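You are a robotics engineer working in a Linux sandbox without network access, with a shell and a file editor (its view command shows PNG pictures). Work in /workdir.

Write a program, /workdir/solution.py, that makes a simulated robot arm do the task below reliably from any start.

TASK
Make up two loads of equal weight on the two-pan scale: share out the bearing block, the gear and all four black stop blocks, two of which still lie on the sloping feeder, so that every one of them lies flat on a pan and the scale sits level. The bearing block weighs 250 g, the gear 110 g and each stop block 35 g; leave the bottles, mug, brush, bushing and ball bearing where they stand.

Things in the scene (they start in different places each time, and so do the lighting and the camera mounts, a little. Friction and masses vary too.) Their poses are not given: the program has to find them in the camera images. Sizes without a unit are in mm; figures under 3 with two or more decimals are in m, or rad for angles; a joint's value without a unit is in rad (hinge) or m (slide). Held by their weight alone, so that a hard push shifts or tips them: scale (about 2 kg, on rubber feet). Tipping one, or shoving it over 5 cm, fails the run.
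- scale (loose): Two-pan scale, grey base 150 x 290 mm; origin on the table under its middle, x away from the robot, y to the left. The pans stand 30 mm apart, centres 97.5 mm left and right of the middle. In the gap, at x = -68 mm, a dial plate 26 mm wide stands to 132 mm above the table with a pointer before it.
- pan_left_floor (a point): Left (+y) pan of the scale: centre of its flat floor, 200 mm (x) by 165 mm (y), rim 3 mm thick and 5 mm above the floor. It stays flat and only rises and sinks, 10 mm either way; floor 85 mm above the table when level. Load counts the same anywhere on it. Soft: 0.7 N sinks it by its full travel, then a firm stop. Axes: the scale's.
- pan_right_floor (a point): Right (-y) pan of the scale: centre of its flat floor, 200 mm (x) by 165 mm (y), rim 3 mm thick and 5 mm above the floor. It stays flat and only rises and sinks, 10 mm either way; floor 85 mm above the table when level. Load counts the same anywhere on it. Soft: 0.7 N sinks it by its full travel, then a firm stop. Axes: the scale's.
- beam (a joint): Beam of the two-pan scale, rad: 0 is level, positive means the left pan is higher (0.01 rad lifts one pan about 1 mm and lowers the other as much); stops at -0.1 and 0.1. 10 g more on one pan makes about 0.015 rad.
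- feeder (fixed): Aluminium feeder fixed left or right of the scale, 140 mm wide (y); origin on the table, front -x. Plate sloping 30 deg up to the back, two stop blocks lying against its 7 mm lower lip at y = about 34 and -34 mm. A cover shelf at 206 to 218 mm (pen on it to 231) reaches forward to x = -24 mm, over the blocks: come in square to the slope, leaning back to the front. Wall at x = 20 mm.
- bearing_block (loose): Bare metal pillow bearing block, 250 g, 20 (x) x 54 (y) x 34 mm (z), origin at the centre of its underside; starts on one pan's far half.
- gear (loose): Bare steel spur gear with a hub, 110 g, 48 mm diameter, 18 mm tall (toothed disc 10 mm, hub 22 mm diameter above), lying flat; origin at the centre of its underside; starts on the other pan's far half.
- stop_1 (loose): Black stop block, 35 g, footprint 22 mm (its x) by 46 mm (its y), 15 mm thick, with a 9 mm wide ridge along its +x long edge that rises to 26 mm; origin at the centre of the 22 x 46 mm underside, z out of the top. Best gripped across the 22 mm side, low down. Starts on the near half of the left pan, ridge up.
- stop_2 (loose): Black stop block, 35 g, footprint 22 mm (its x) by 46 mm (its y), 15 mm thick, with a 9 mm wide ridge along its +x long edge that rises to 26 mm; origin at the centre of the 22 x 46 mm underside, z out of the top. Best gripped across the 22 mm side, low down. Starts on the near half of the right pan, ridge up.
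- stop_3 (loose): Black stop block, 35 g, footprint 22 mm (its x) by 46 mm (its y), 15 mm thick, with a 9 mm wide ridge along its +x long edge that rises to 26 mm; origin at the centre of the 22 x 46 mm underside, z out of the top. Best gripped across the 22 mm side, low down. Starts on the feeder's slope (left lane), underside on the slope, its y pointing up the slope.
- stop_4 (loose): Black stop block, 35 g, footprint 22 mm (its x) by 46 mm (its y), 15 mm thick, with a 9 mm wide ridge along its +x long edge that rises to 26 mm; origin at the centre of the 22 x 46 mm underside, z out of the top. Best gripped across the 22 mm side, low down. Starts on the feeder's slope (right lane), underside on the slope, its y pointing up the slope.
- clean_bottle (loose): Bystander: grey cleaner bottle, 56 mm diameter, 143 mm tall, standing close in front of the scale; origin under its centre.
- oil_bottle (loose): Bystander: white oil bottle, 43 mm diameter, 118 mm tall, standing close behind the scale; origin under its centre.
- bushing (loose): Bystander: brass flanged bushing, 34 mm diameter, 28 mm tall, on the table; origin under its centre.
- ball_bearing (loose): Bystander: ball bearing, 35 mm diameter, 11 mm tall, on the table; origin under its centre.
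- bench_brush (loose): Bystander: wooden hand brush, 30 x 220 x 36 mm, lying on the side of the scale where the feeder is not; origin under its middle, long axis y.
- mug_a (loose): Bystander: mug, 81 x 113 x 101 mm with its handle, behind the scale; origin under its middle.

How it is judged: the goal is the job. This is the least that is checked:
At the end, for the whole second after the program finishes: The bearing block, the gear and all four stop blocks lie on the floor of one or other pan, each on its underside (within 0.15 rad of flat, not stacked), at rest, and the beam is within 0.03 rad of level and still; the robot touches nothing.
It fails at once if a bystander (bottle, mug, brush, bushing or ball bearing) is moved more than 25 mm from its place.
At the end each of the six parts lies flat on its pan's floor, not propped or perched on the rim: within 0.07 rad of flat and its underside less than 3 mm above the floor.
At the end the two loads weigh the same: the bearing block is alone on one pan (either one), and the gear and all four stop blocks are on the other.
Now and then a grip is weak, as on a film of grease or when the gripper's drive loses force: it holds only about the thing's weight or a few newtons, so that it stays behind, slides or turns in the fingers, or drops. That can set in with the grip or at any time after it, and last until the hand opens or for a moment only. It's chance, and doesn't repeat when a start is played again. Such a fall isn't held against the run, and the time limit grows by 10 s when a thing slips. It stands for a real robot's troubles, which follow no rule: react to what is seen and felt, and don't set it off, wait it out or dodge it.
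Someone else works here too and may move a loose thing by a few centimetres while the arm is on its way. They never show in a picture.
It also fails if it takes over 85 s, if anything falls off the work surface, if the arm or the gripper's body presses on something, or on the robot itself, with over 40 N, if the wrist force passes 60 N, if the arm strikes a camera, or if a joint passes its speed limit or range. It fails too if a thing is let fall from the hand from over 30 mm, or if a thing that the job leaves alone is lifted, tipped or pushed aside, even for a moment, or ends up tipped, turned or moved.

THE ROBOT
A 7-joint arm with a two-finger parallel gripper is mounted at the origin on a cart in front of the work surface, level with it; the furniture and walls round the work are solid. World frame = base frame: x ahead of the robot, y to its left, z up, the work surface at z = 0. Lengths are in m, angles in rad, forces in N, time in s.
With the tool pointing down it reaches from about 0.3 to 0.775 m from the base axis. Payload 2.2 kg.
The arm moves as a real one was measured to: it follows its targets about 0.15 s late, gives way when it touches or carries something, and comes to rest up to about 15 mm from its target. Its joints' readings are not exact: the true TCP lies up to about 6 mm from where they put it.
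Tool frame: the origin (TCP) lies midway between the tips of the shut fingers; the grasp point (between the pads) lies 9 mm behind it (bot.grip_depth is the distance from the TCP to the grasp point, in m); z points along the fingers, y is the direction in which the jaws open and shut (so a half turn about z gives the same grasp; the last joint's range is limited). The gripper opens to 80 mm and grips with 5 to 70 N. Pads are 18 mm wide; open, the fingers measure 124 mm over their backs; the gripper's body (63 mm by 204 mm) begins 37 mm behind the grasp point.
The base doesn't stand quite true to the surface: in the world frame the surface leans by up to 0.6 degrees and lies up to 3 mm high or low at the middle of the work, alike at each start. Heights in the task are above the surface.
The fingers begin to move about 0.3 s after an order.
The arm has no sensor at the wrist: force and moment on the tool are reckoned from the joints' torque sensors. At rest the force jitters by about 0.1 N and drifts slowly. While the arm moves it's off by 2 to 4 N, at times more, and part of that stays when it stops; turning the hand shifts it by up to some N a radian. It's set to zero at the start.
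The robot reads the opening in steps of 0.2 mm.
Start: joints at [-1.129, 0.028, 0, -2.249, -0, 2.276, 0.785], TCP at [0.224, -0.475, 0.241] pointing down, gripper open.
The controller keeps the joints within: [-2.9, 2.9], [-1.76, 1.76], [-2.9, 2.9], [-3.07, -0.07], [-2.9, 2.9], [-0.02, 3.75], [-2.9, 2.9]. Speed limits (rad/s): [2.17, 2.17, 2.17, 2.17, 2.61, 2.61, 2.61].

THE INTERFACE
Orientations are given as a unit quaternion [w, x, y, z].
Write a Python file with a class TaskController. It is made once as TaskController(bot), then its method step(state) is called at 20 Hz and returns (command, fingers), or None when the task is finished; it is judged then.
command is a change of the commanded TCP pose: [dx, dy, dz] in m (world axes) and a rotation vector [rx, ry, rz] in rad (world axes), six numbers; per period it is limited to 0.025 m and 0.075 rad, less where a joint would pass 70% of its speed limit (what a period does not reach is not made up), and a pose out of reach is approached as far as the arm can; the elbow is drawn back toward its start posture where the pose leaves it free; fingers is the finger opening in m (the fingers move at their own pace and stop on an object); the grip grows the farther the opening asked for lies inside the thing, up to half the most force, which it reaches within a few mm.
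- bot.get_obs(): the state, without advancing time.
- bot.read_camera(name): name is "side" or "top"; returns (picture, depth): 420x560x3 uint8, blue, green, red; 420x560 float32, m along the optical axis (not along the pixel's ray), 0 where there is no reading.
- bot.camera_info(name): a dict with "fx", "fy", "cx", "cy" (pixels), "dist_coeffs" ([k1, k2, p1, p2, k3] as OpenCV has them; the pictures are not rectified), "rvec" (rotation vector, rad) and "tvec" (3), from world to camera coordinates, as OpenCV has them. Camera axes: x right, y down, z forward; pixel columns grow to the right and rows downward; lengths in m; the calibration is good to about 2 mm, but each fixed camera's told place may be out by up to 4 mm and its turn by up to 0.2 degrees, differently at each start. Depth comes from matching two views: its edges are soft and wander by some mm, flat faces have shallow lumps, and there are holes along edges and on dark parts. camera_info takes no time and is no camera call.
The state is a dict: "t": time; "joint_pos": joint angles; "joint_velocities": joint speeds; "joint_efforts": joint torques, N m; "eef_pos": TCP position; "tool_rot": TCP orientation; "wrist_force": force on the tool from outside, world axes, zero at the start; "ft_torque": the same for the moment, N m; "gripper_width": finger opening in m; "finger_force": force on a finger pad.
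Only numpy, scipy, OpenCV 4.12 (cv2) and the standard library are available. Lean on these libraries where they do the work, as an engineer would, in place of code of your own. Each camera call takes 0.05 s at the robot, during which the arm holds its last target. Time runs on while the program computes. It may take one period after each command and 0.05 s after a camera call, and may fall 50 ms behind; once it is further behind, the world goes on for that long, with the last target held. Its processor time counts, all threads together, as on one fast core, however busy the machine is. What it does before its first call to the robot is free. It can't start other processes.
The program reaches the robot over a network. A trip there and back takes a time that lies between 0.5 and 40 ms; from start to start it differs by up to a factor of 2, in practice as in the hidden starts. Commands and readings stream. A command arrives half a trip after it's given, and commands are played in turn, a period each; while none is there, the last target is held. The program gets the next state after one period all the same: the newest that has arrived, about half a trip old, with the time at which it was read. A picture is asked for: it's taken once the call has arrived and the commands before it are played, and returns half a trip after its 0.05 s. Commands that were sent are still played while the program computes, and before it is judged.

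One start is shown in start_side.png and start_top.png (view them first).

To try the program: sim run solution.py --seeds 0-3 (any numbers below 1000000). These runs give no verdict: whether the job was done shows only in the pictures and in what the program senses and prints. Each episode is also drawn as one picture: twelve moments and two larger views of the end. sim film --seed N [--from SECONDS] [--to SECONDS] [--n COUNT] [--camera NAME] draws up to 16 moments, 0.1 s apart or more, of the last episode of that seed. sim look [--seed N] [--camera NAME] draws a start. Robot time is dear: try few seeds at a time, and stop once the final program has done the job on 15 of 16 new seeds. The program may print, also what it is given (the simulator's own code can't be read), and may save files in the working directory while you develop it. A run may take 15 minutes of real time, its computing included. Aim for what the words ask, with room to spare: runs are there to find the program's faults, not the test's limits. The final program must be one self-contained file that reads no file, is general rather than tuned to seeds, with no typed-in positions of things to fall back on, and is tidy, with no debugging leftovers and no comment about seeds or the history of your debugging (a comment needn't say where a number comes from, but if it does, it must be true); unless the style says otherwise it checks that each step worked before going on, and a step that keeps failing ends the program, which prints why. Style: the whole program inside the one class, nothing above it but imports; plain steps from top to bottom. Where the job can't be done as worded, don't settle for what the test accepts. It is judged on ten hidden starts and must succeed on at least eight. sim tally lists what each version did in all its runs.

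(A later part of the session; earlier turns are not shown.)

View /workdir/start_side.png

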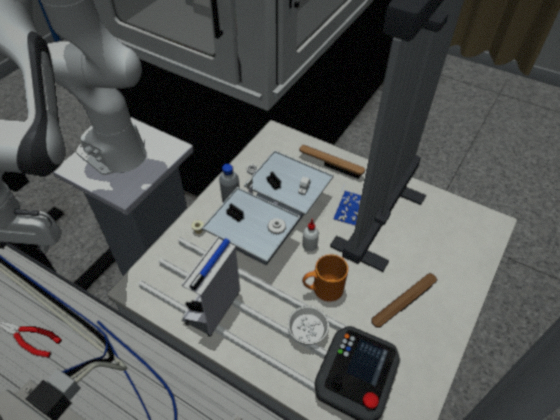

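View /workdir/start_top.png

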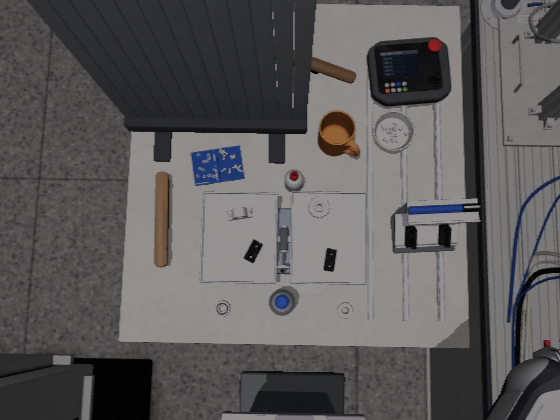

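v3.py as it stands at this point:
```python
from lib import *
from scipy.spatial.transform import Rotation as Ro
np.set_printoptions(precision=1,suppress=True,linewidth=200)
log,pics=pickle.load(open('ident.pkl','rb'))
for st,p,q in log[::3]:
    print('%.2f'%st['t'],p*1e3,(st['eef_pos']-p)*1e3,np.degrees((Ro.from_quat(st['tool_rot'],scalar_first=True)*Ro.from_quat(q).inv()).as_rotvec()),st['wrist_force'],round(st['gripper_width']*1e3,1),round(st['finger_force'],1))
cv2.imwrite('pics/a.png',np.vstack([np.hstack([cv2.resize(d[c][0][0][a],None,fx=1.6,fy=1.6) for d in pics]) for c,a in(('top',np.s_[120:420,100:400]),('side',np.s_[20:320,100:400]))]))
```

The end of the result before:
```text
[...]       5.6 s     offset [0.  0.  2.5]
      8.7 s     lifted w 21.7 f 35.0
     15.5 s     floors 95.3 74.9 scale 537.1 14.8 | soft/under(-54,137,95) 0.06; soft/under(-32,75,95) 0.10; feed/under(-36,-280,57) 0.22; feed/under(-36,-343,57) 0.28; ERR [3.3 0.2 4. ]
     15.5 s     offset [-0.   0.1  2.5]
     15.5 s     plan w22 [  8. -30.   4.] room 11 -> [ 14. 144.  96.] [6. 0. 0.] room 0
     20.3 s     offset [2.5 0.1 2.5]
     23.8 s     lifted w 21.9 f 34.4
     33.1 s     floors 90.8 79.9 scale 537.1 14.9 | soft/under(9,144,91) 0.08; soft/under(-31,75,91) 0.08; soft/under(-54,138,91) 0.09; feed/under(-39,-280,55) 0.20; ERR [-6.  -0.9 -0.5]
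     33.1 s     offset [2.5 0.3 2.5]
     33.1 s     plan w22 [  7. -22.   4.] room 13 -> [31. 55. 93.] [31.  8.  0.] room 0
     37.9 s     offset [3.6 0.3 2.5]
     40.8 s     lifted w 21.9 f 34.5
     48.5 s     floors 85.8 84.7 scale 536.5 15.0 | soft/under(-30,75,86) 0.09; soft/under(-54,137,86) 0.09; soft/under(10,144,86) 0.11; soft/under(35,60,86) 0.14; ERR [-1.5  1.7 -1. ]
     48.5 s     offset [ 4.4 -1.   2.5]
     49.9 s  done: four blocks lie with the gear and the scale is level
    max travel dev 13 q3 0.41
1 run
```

```bash
cd /workdir && md5sum solution.py && sim run solution.py --seeds 100-103
```

```text
c3254d2fe55967ec0b027c889d292379  solution.py
seed 100: ran (47.68 s, 0.78 s of it while the program computed)
  peaks (forces smoothed over 0.04 s; joint_speed as a share of its limit): {'wrist_N': 11.02, 'joint_speed': 0.49}
  printed:
      0.1 s  fetching the block lying on its underside on the firm pan
     13.4 s  fetching the block lying on its underside on the feeder
     28.3 s  fetching the block lying on its underside on the feeder
     46.1 s  done: four blocks lie with the gear and the scale is level
seed 101: ran (52.41 s, 0.88 s of it while the program computed)
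  peaks (forces smoothed over 0.04 s; joint_speed as a share of its limit): {'wrist_N': 10.89, 'joint_speed': 0.49}
  printed:
      0.0 s  fetching the block lying on its underside on the firm pan
     16.2 s  fetching the block lying on its underside on the feeder
     32.9 s  fetching the block lying on its underside on the feeder
     50.8 s  done: four blocks lie with the gear and the scale is level
seed 102: ran (45.29 s, 0.85 s of it while the program computed)
  peaks (forces smoothed over 0.04 s; joint_speed as a share of its limit): {'wrist_N': 11.19, 'joint_speed': 0.47}
  printed:
      0.0 s  fetching the block lying on its underside on the firm pan
     13.6 s  fetching the block lying on its underside on the feeder
     29.0 s  fetching the block lying on its underside on the feeder
     43.7 s  done: four blocks lie with the gear and the scale is level
seed 103: ran (48.53 s, 0.78 s of it while the program computed)
  peaks (forces smoothed over 0.04 s; joint_speed as a share of its limit): {'wrist_N': 10.54, 'joint_speed': 0.52}
  printed:
      0.0 s  fetching the block lying on its underside on the firm pan
      6.7 s  the grip is weak
     14.9 s  fetching the block lying on its underside on the feeder
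     31.2 s  fetching the block lying on its underside on the feeder
     46.9 s  done: four blocks lie with the gear and the scale is level
seed 100 drawn, picture: /workdir/pics/film_66_100.png
seed 101 drawn, picture: /workdir/pics/film_66_101.png
seed 102 drawn, picture: /workdir/pics/film_66_102.png
seed 103 drawn, picture: /workdir/pics/film_66_103.png
4 run
```

View /workdir/pics/film_66_100.png

```bash
cd /workdir && sim run solution.py --seeds 104-109
```

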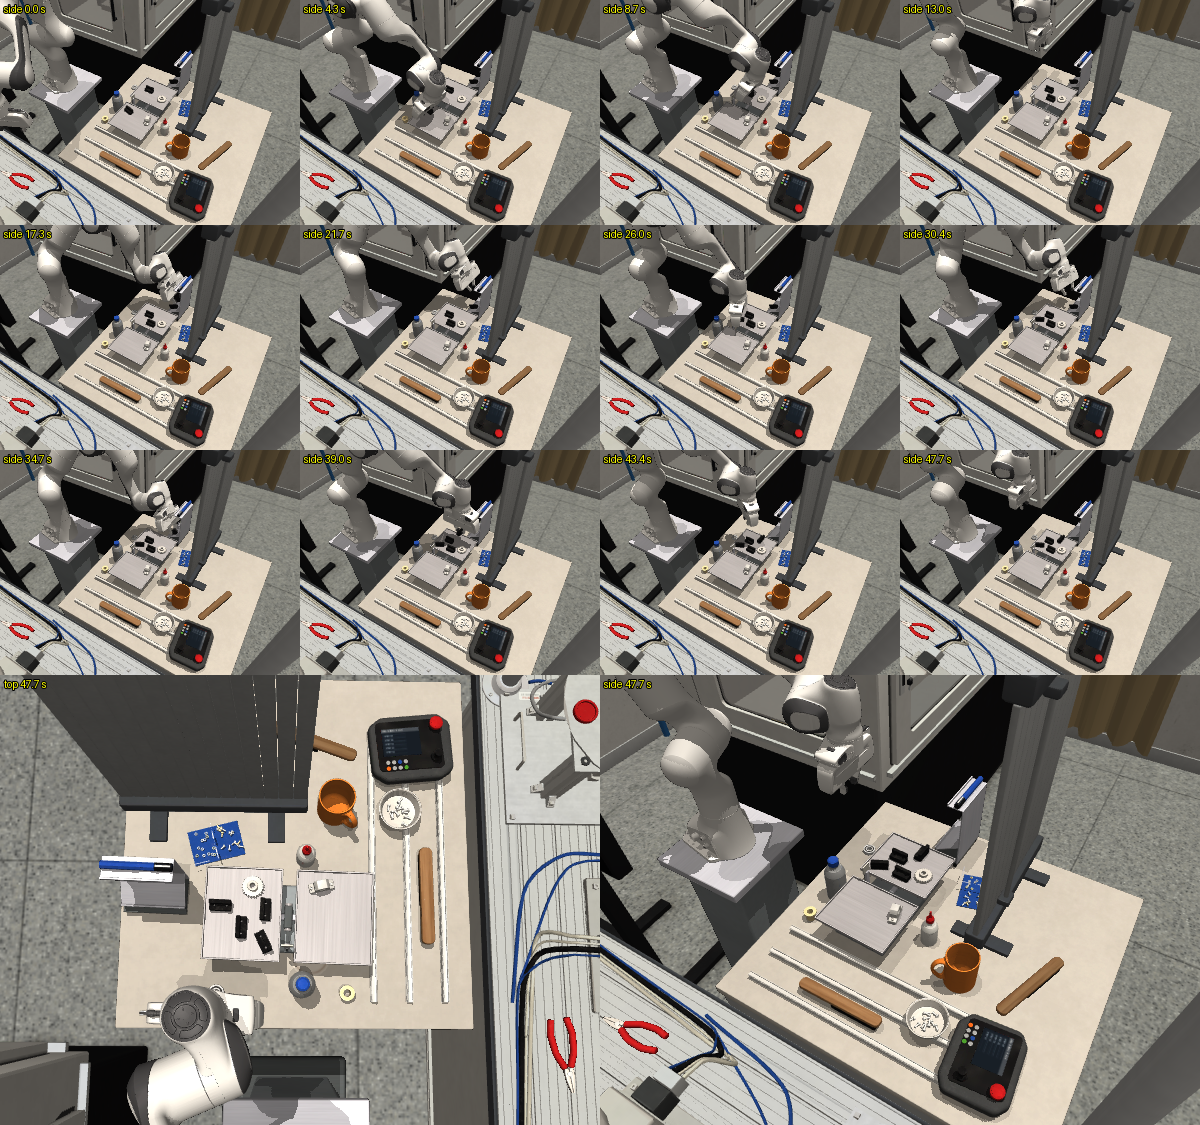

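```text
seed 104: ran (51.76 s, 1.46 s of it while the program computed)
  peaks (forces smoothed over 0.04 s; joint_speed as a share of its limit): {'wrist_N': 10.31, 'joint_speed': 0.59}
  printed:
      0.0 s  fetching the block lying on its underside on the firm pan
     17.1 s  fetching the block lying on its underside on the feeder
     34.3 s  fetching the block lying on its underside on the feeder
     50.1 s  done: four blocks lie with the gear and the scale is level
seed 105: ran (46.13 s, 1.8 s of it while the program computed)
  peaks (forces smoothed over 0.04 s; joint_speed as a share of its limit): {'wrist_N': 10.28, 'joint_speed': 0.48}
  printed:
      0.0 s  fetching the block lying on its underside on the firm pan
     14.8 s  fetching the block lying on its underside on the feeder
     30.0 s  fetching the block lying on its underside on the feeder
     44.5 s  done: four blocks lie with the gear and the scale is level
seed 106: ran (54.9 s, 1.25 s of it while the program computed)
  peaks (forces smoothed over 0.04 s; joint_speed as a share of its limit): {'wrist_N': 11.64, 'joint_speed': 0.5}
  printed:
      0.0 s  fetching the block lying on its underside on the firm pan
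     16.3 s  fetching the block lying on its underside on the feeder
     23.5 s  the grip is weak
     34.1 s  fetching the block lying on its underside on the feeder
     41.2 s  the grip is weak
     53.3 s  done: four blocks lie with the gear and the scale is level
seed 107: ran (48.93 s, 1.23 s of it while the program computed)
  peaks (forces smoothed over 0.04 s; joint_speed as a share of its limit): {'wrist_N': 11.29, 'joint_speed': 0.57}
  printed:
      0.0 s  fetching the block lying on its underside on the firm pan
      7.4 s  the grip is weak
     16.4 s  fetching the block lying on its underside on the feeder
     31.9 s  fetching the block lying on its underside on the feeder
     47.4 s  done: four blocks lie with the gear and the scale is level
seed 108: ran (51.36 s, 1.15 s of it while the program computed)
  peaks (forces smoothed over 0.04 s; joint_speed as a share of its limit): {'wrist_N': 10.25, 'joint_speed': 0.56}
  printed:
      0.0 s  fetching the block lying on its underside on the firm pan
     17.0 s  fetching the block lying on its underside on the feeder
     34.1 s  fetching the block lying on its underside on the feeder
     49.7 s  done: four blocks lie with the gear and the scale is level
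seed 109: ran (45.82 s, 1.16 s of it while the program computed)
  peaks (forces smoothed over 0.04 s; joint_speed as a share of its limit): {'wrist_N': 10.55, 'joint_speed': 0.54}
  printed:
      0.0 s  fetching the block lying on its underside on the firm pan
     14.3 s  fetching the block lying on its underside on the feeder
     28.6 s  fetching the block lying on its underside on the feeder
     44.2 s  done: four blocks lie with the gear and the scale is level
seed 104 drawn, picture: /workdir/pics/film_72_104.png
seed 105 drawn, picture: /workdir/pics/film_72_105.png
seed 106 drawn, picture: /workdir/pics/film_72_106.png
seed 107 drawn, picture: /workdir/pics/film_72_107.png
seed 108 drawn, picture: /workdir/pics/film_72_108.png
seed 109 drawn, picture: /workdir/pics/film_72_109.png
6 run
```

```bash
cd /workdir && sim run solution.py --seeds 110-115; python - <<'E'
import cv2,glob,numpy as np,os
T=[]
for s in range(100,116):
    f=max(glob.glob(f'pics/film_*_{s}.png'),key=os.path.getmtime);im=cv2.imread(f)
    a=im[675+130:675+360,80:480]
    a=cv2.resize(a,None,fx=1.25,fy=1.25,interpolation=2);cv2.putText(a,str(s),(4,20),0,.7,(0,0,255),2);T.append(a)
cv2.imwrite('pics/a.png',np.vstack([np.hstack(T[i:i+4]) for i in range(0,16,4)]))
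E
```

View /workdir/pics/a.png

```text
seed 110: ran (48.2 s, 1.68 s of it while the program computed)
  peaks (forces smoothed over 0.04 s; joint_speed as a share of its limit): {'wrist_N': 10.79, 'joint_speed': 0.48}
  printed:
      0.0 s  fetching the block lying on its underside on the firm pan
     16.6 s  fetching the block lying on its underside on the feeder
     30.6 s  fetching the block lying on its underside on the feeder
     46.6 s  done: four blocks lie with the gear and the scale is level
seed 111: ran (45.78 s, 0.77 s of it while the program computed)
  peaks (forces smoothed over 0.04 s; joint_speed as a share of its limit): {'wrist_N': 10.54, 'joint_speed': 0.49}
  printed:
      0.0 s  fetching the block lying on its underside on the firm pan
     14.5 s  fetching the block lying on its underside on the feeder
     29.4 s  fetching the block lying on its underside on the feeder
     44.2 s  done: four blocks lie with the gear and the scale is level
seed 112: ran (47.68 s, 0.7 s of it while the program computed)
  peaks (forces smoothed over 0.04 s; joint_speed as a share of its limit): {'wrist_N': 9.92, 'joint_speed': 0.6}
  printed:
      0.0 s  fetching the block lying on its underside on the firm pan
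     15.4 s  fetching the block lying on its underside on the feeder
     30.5 s  fetching the block lying on its underside on the feeder
     46.0 s  done: four blocks lie with the gear and the scale is level
seed 113: ran (47.02 s, 0.62 s of it while the program computed)
  peaks (forces smoothed over 0.04 s; joint_speed as a share of its limit): {'wrist_N': 10.02, 'joint_speed': 0.53}
  printed:
      0.0 s  fetching the block lying on its underside on the firm pan
     13.3 s  fetching the block lying on its underside on the feeder
     28.0 s  fetching the block lying on its underside on the feeder
     45.4 s  done: four blocks lie with the gear and the scale is level
seed 114: ran (50.18 s, 1.38 s of it while the program computed)
  peaks (forces smoothed over 0.04 s; joint_speed as a share of its limit): {'wrist_N': 10.48, 'joint_speed': 0.56}
  printed:
      0.0 s  fetching the block lying on its underside on the firm pan
     15.7 s  fetching the block lying on its underside on the feeder
     31.4 s  fetching the block lying on its underside on the feeder
     48.6 s  done: four blocks lie with the gear and the scale is level
seed 115: ran (50.48 s, 1.6 s of it while the program computed)
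  peaks (forces smoothed over 0.04 s; joint_speed as a share of its limit): {'wrist_N': 12.01, 'joint_speed': 0.57}
  printed:
      0.0 s  fetching the block lying on its underside on the firm pan
     14.7 s  fetching the block lying on its underside on the feeder
     21.8 s  the grip is weak
     33.7 s  fetching the block lying on its underside on the feeder
     48.8 s  done: four blocks lie with the gear and the scale is level
seed 110 drawn, picture: /workdir/pics/film_78_110.png
seed 111 drawn, picture: /workdir/pics/film_78_111.png
seed 112 drawn, picture: /workdir/pics/film_78_112.png
seed 113 drawn, picture: /workdir/pics/film_78_113.png
seed 114 drawn, picture: /workdir/pics/film_78_114.png
seed 115 drawn, picture: /workdir/pics/film_78_115.png
6 run
```

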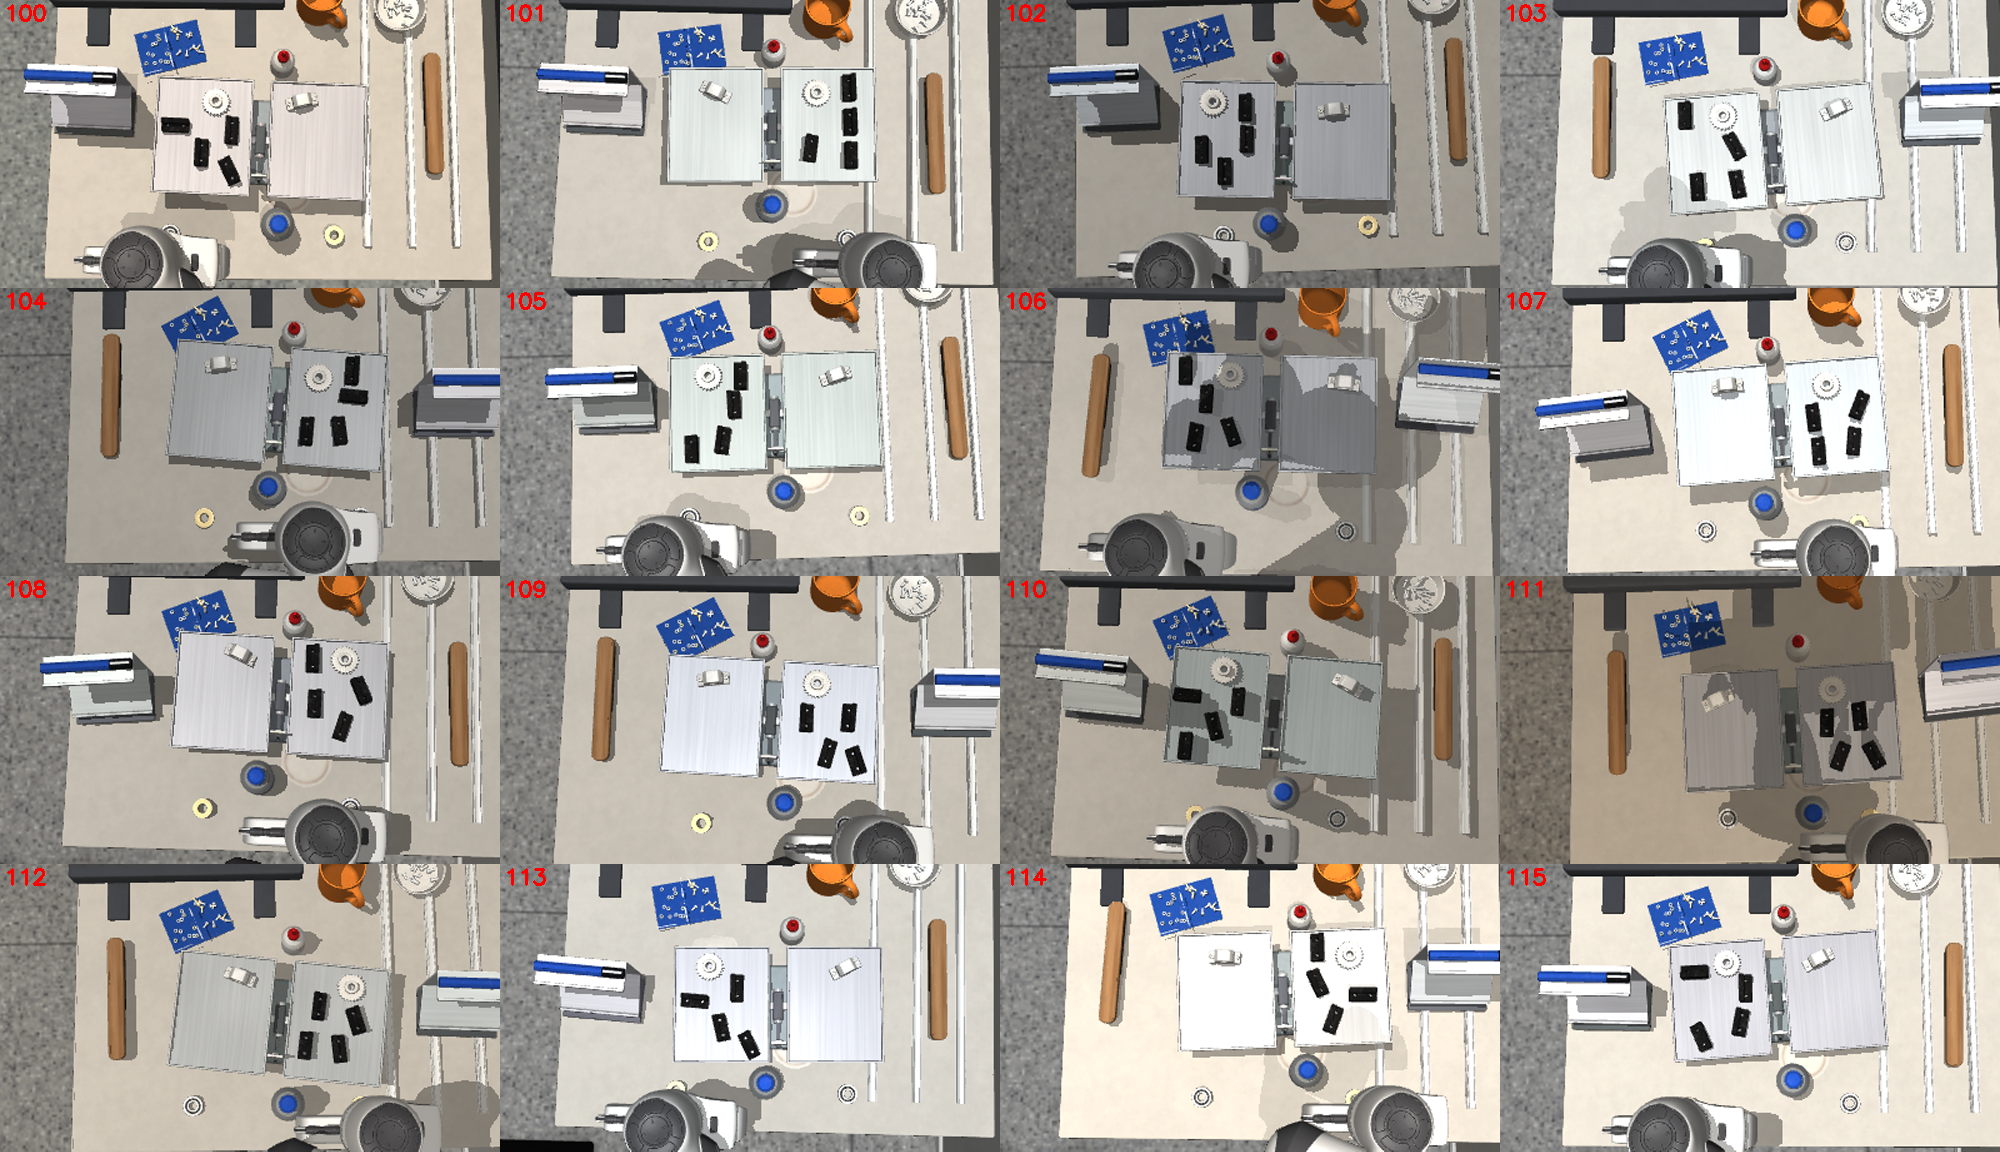

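```bash
cd /workdir && md5sum solution.py; sim tally | tail -60; grep -n -i -E "seed|debug|todo|open\(|pickle" solution.py; wc -l solution.py
```

```text
c3254d2fe55967ec0b027c889d292379  solution.py
versions 1-7: 26 runs
version 8, ctl.py: 1 runs, on seeds 4; peak wrist force 2 N, highest fall 0 mm, largest shift of a thing to be left alone 0 mm
version 9, ctl.py: 1 runs, on seeds 4; peak wrist force 2 N, highest fall 0 mm, largest shift of a thing to be left alone 0 mm
version 10, ctl.py: 1 runs, on seeds 4; peak wrist force 2 N, highest fall 0 mm, largest shift of a thing to be left alone 0 mm
version 11, dev.py: 6 runs, on seeds 9-14; peak wrist force 12 N, highest fall 0 mm, largest shift of a thing to be left alone 0 mm
version 12, dev.py: 6 runs, on seeds 15-20; peak wrist force 13 N, highest fall 3 mm, largest shift of a thing to be left alone 0 mm
version 13, dev.py: 8 runs, on seeds 30-37; peak wrist force 36 N, highest fall 91 mm, largest shift of a thing to be left alone 15 mm
version 14, dev.py: 4 runs, on seeds 35-38; peak wrist force 14 N, highest fall 49 mm, largest shift of a thing to be left alone 0 mm
version 15, dev.py: 3 runs, on seeds 39-41; peak wrist force 12 N, highest fall 0 mm, largest shift of a thing to be left alone 0 mm
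version 16, dev.py: 1 runs, on seeds 35; peak wrist force 10 N, highest fall 1 mm, largest shift of a thing to be left alone 0 mm
version 17, dev.py: 4 runs, on seeds 42-45; peak wrist force 13 N, highest fall 0 mm, largest shift of a thing to be left alone 0 mm
version 18, dev.py: 1 runs, on seeds 35; peak wrist force 10 N, highest fall 0 mm, largest shift of a thing to be left alone 0 mm
version 19, solution.py as it stands: 16 runs, on seeds 100-115; peak wrist force 12 N, highest fall 1 mm, largest shift of a thing to be left alone 0 mm
780:                halves = kmeans2(pixels.astype(float), 2, minit="++", seed=0)[1]
962 solution.py
```

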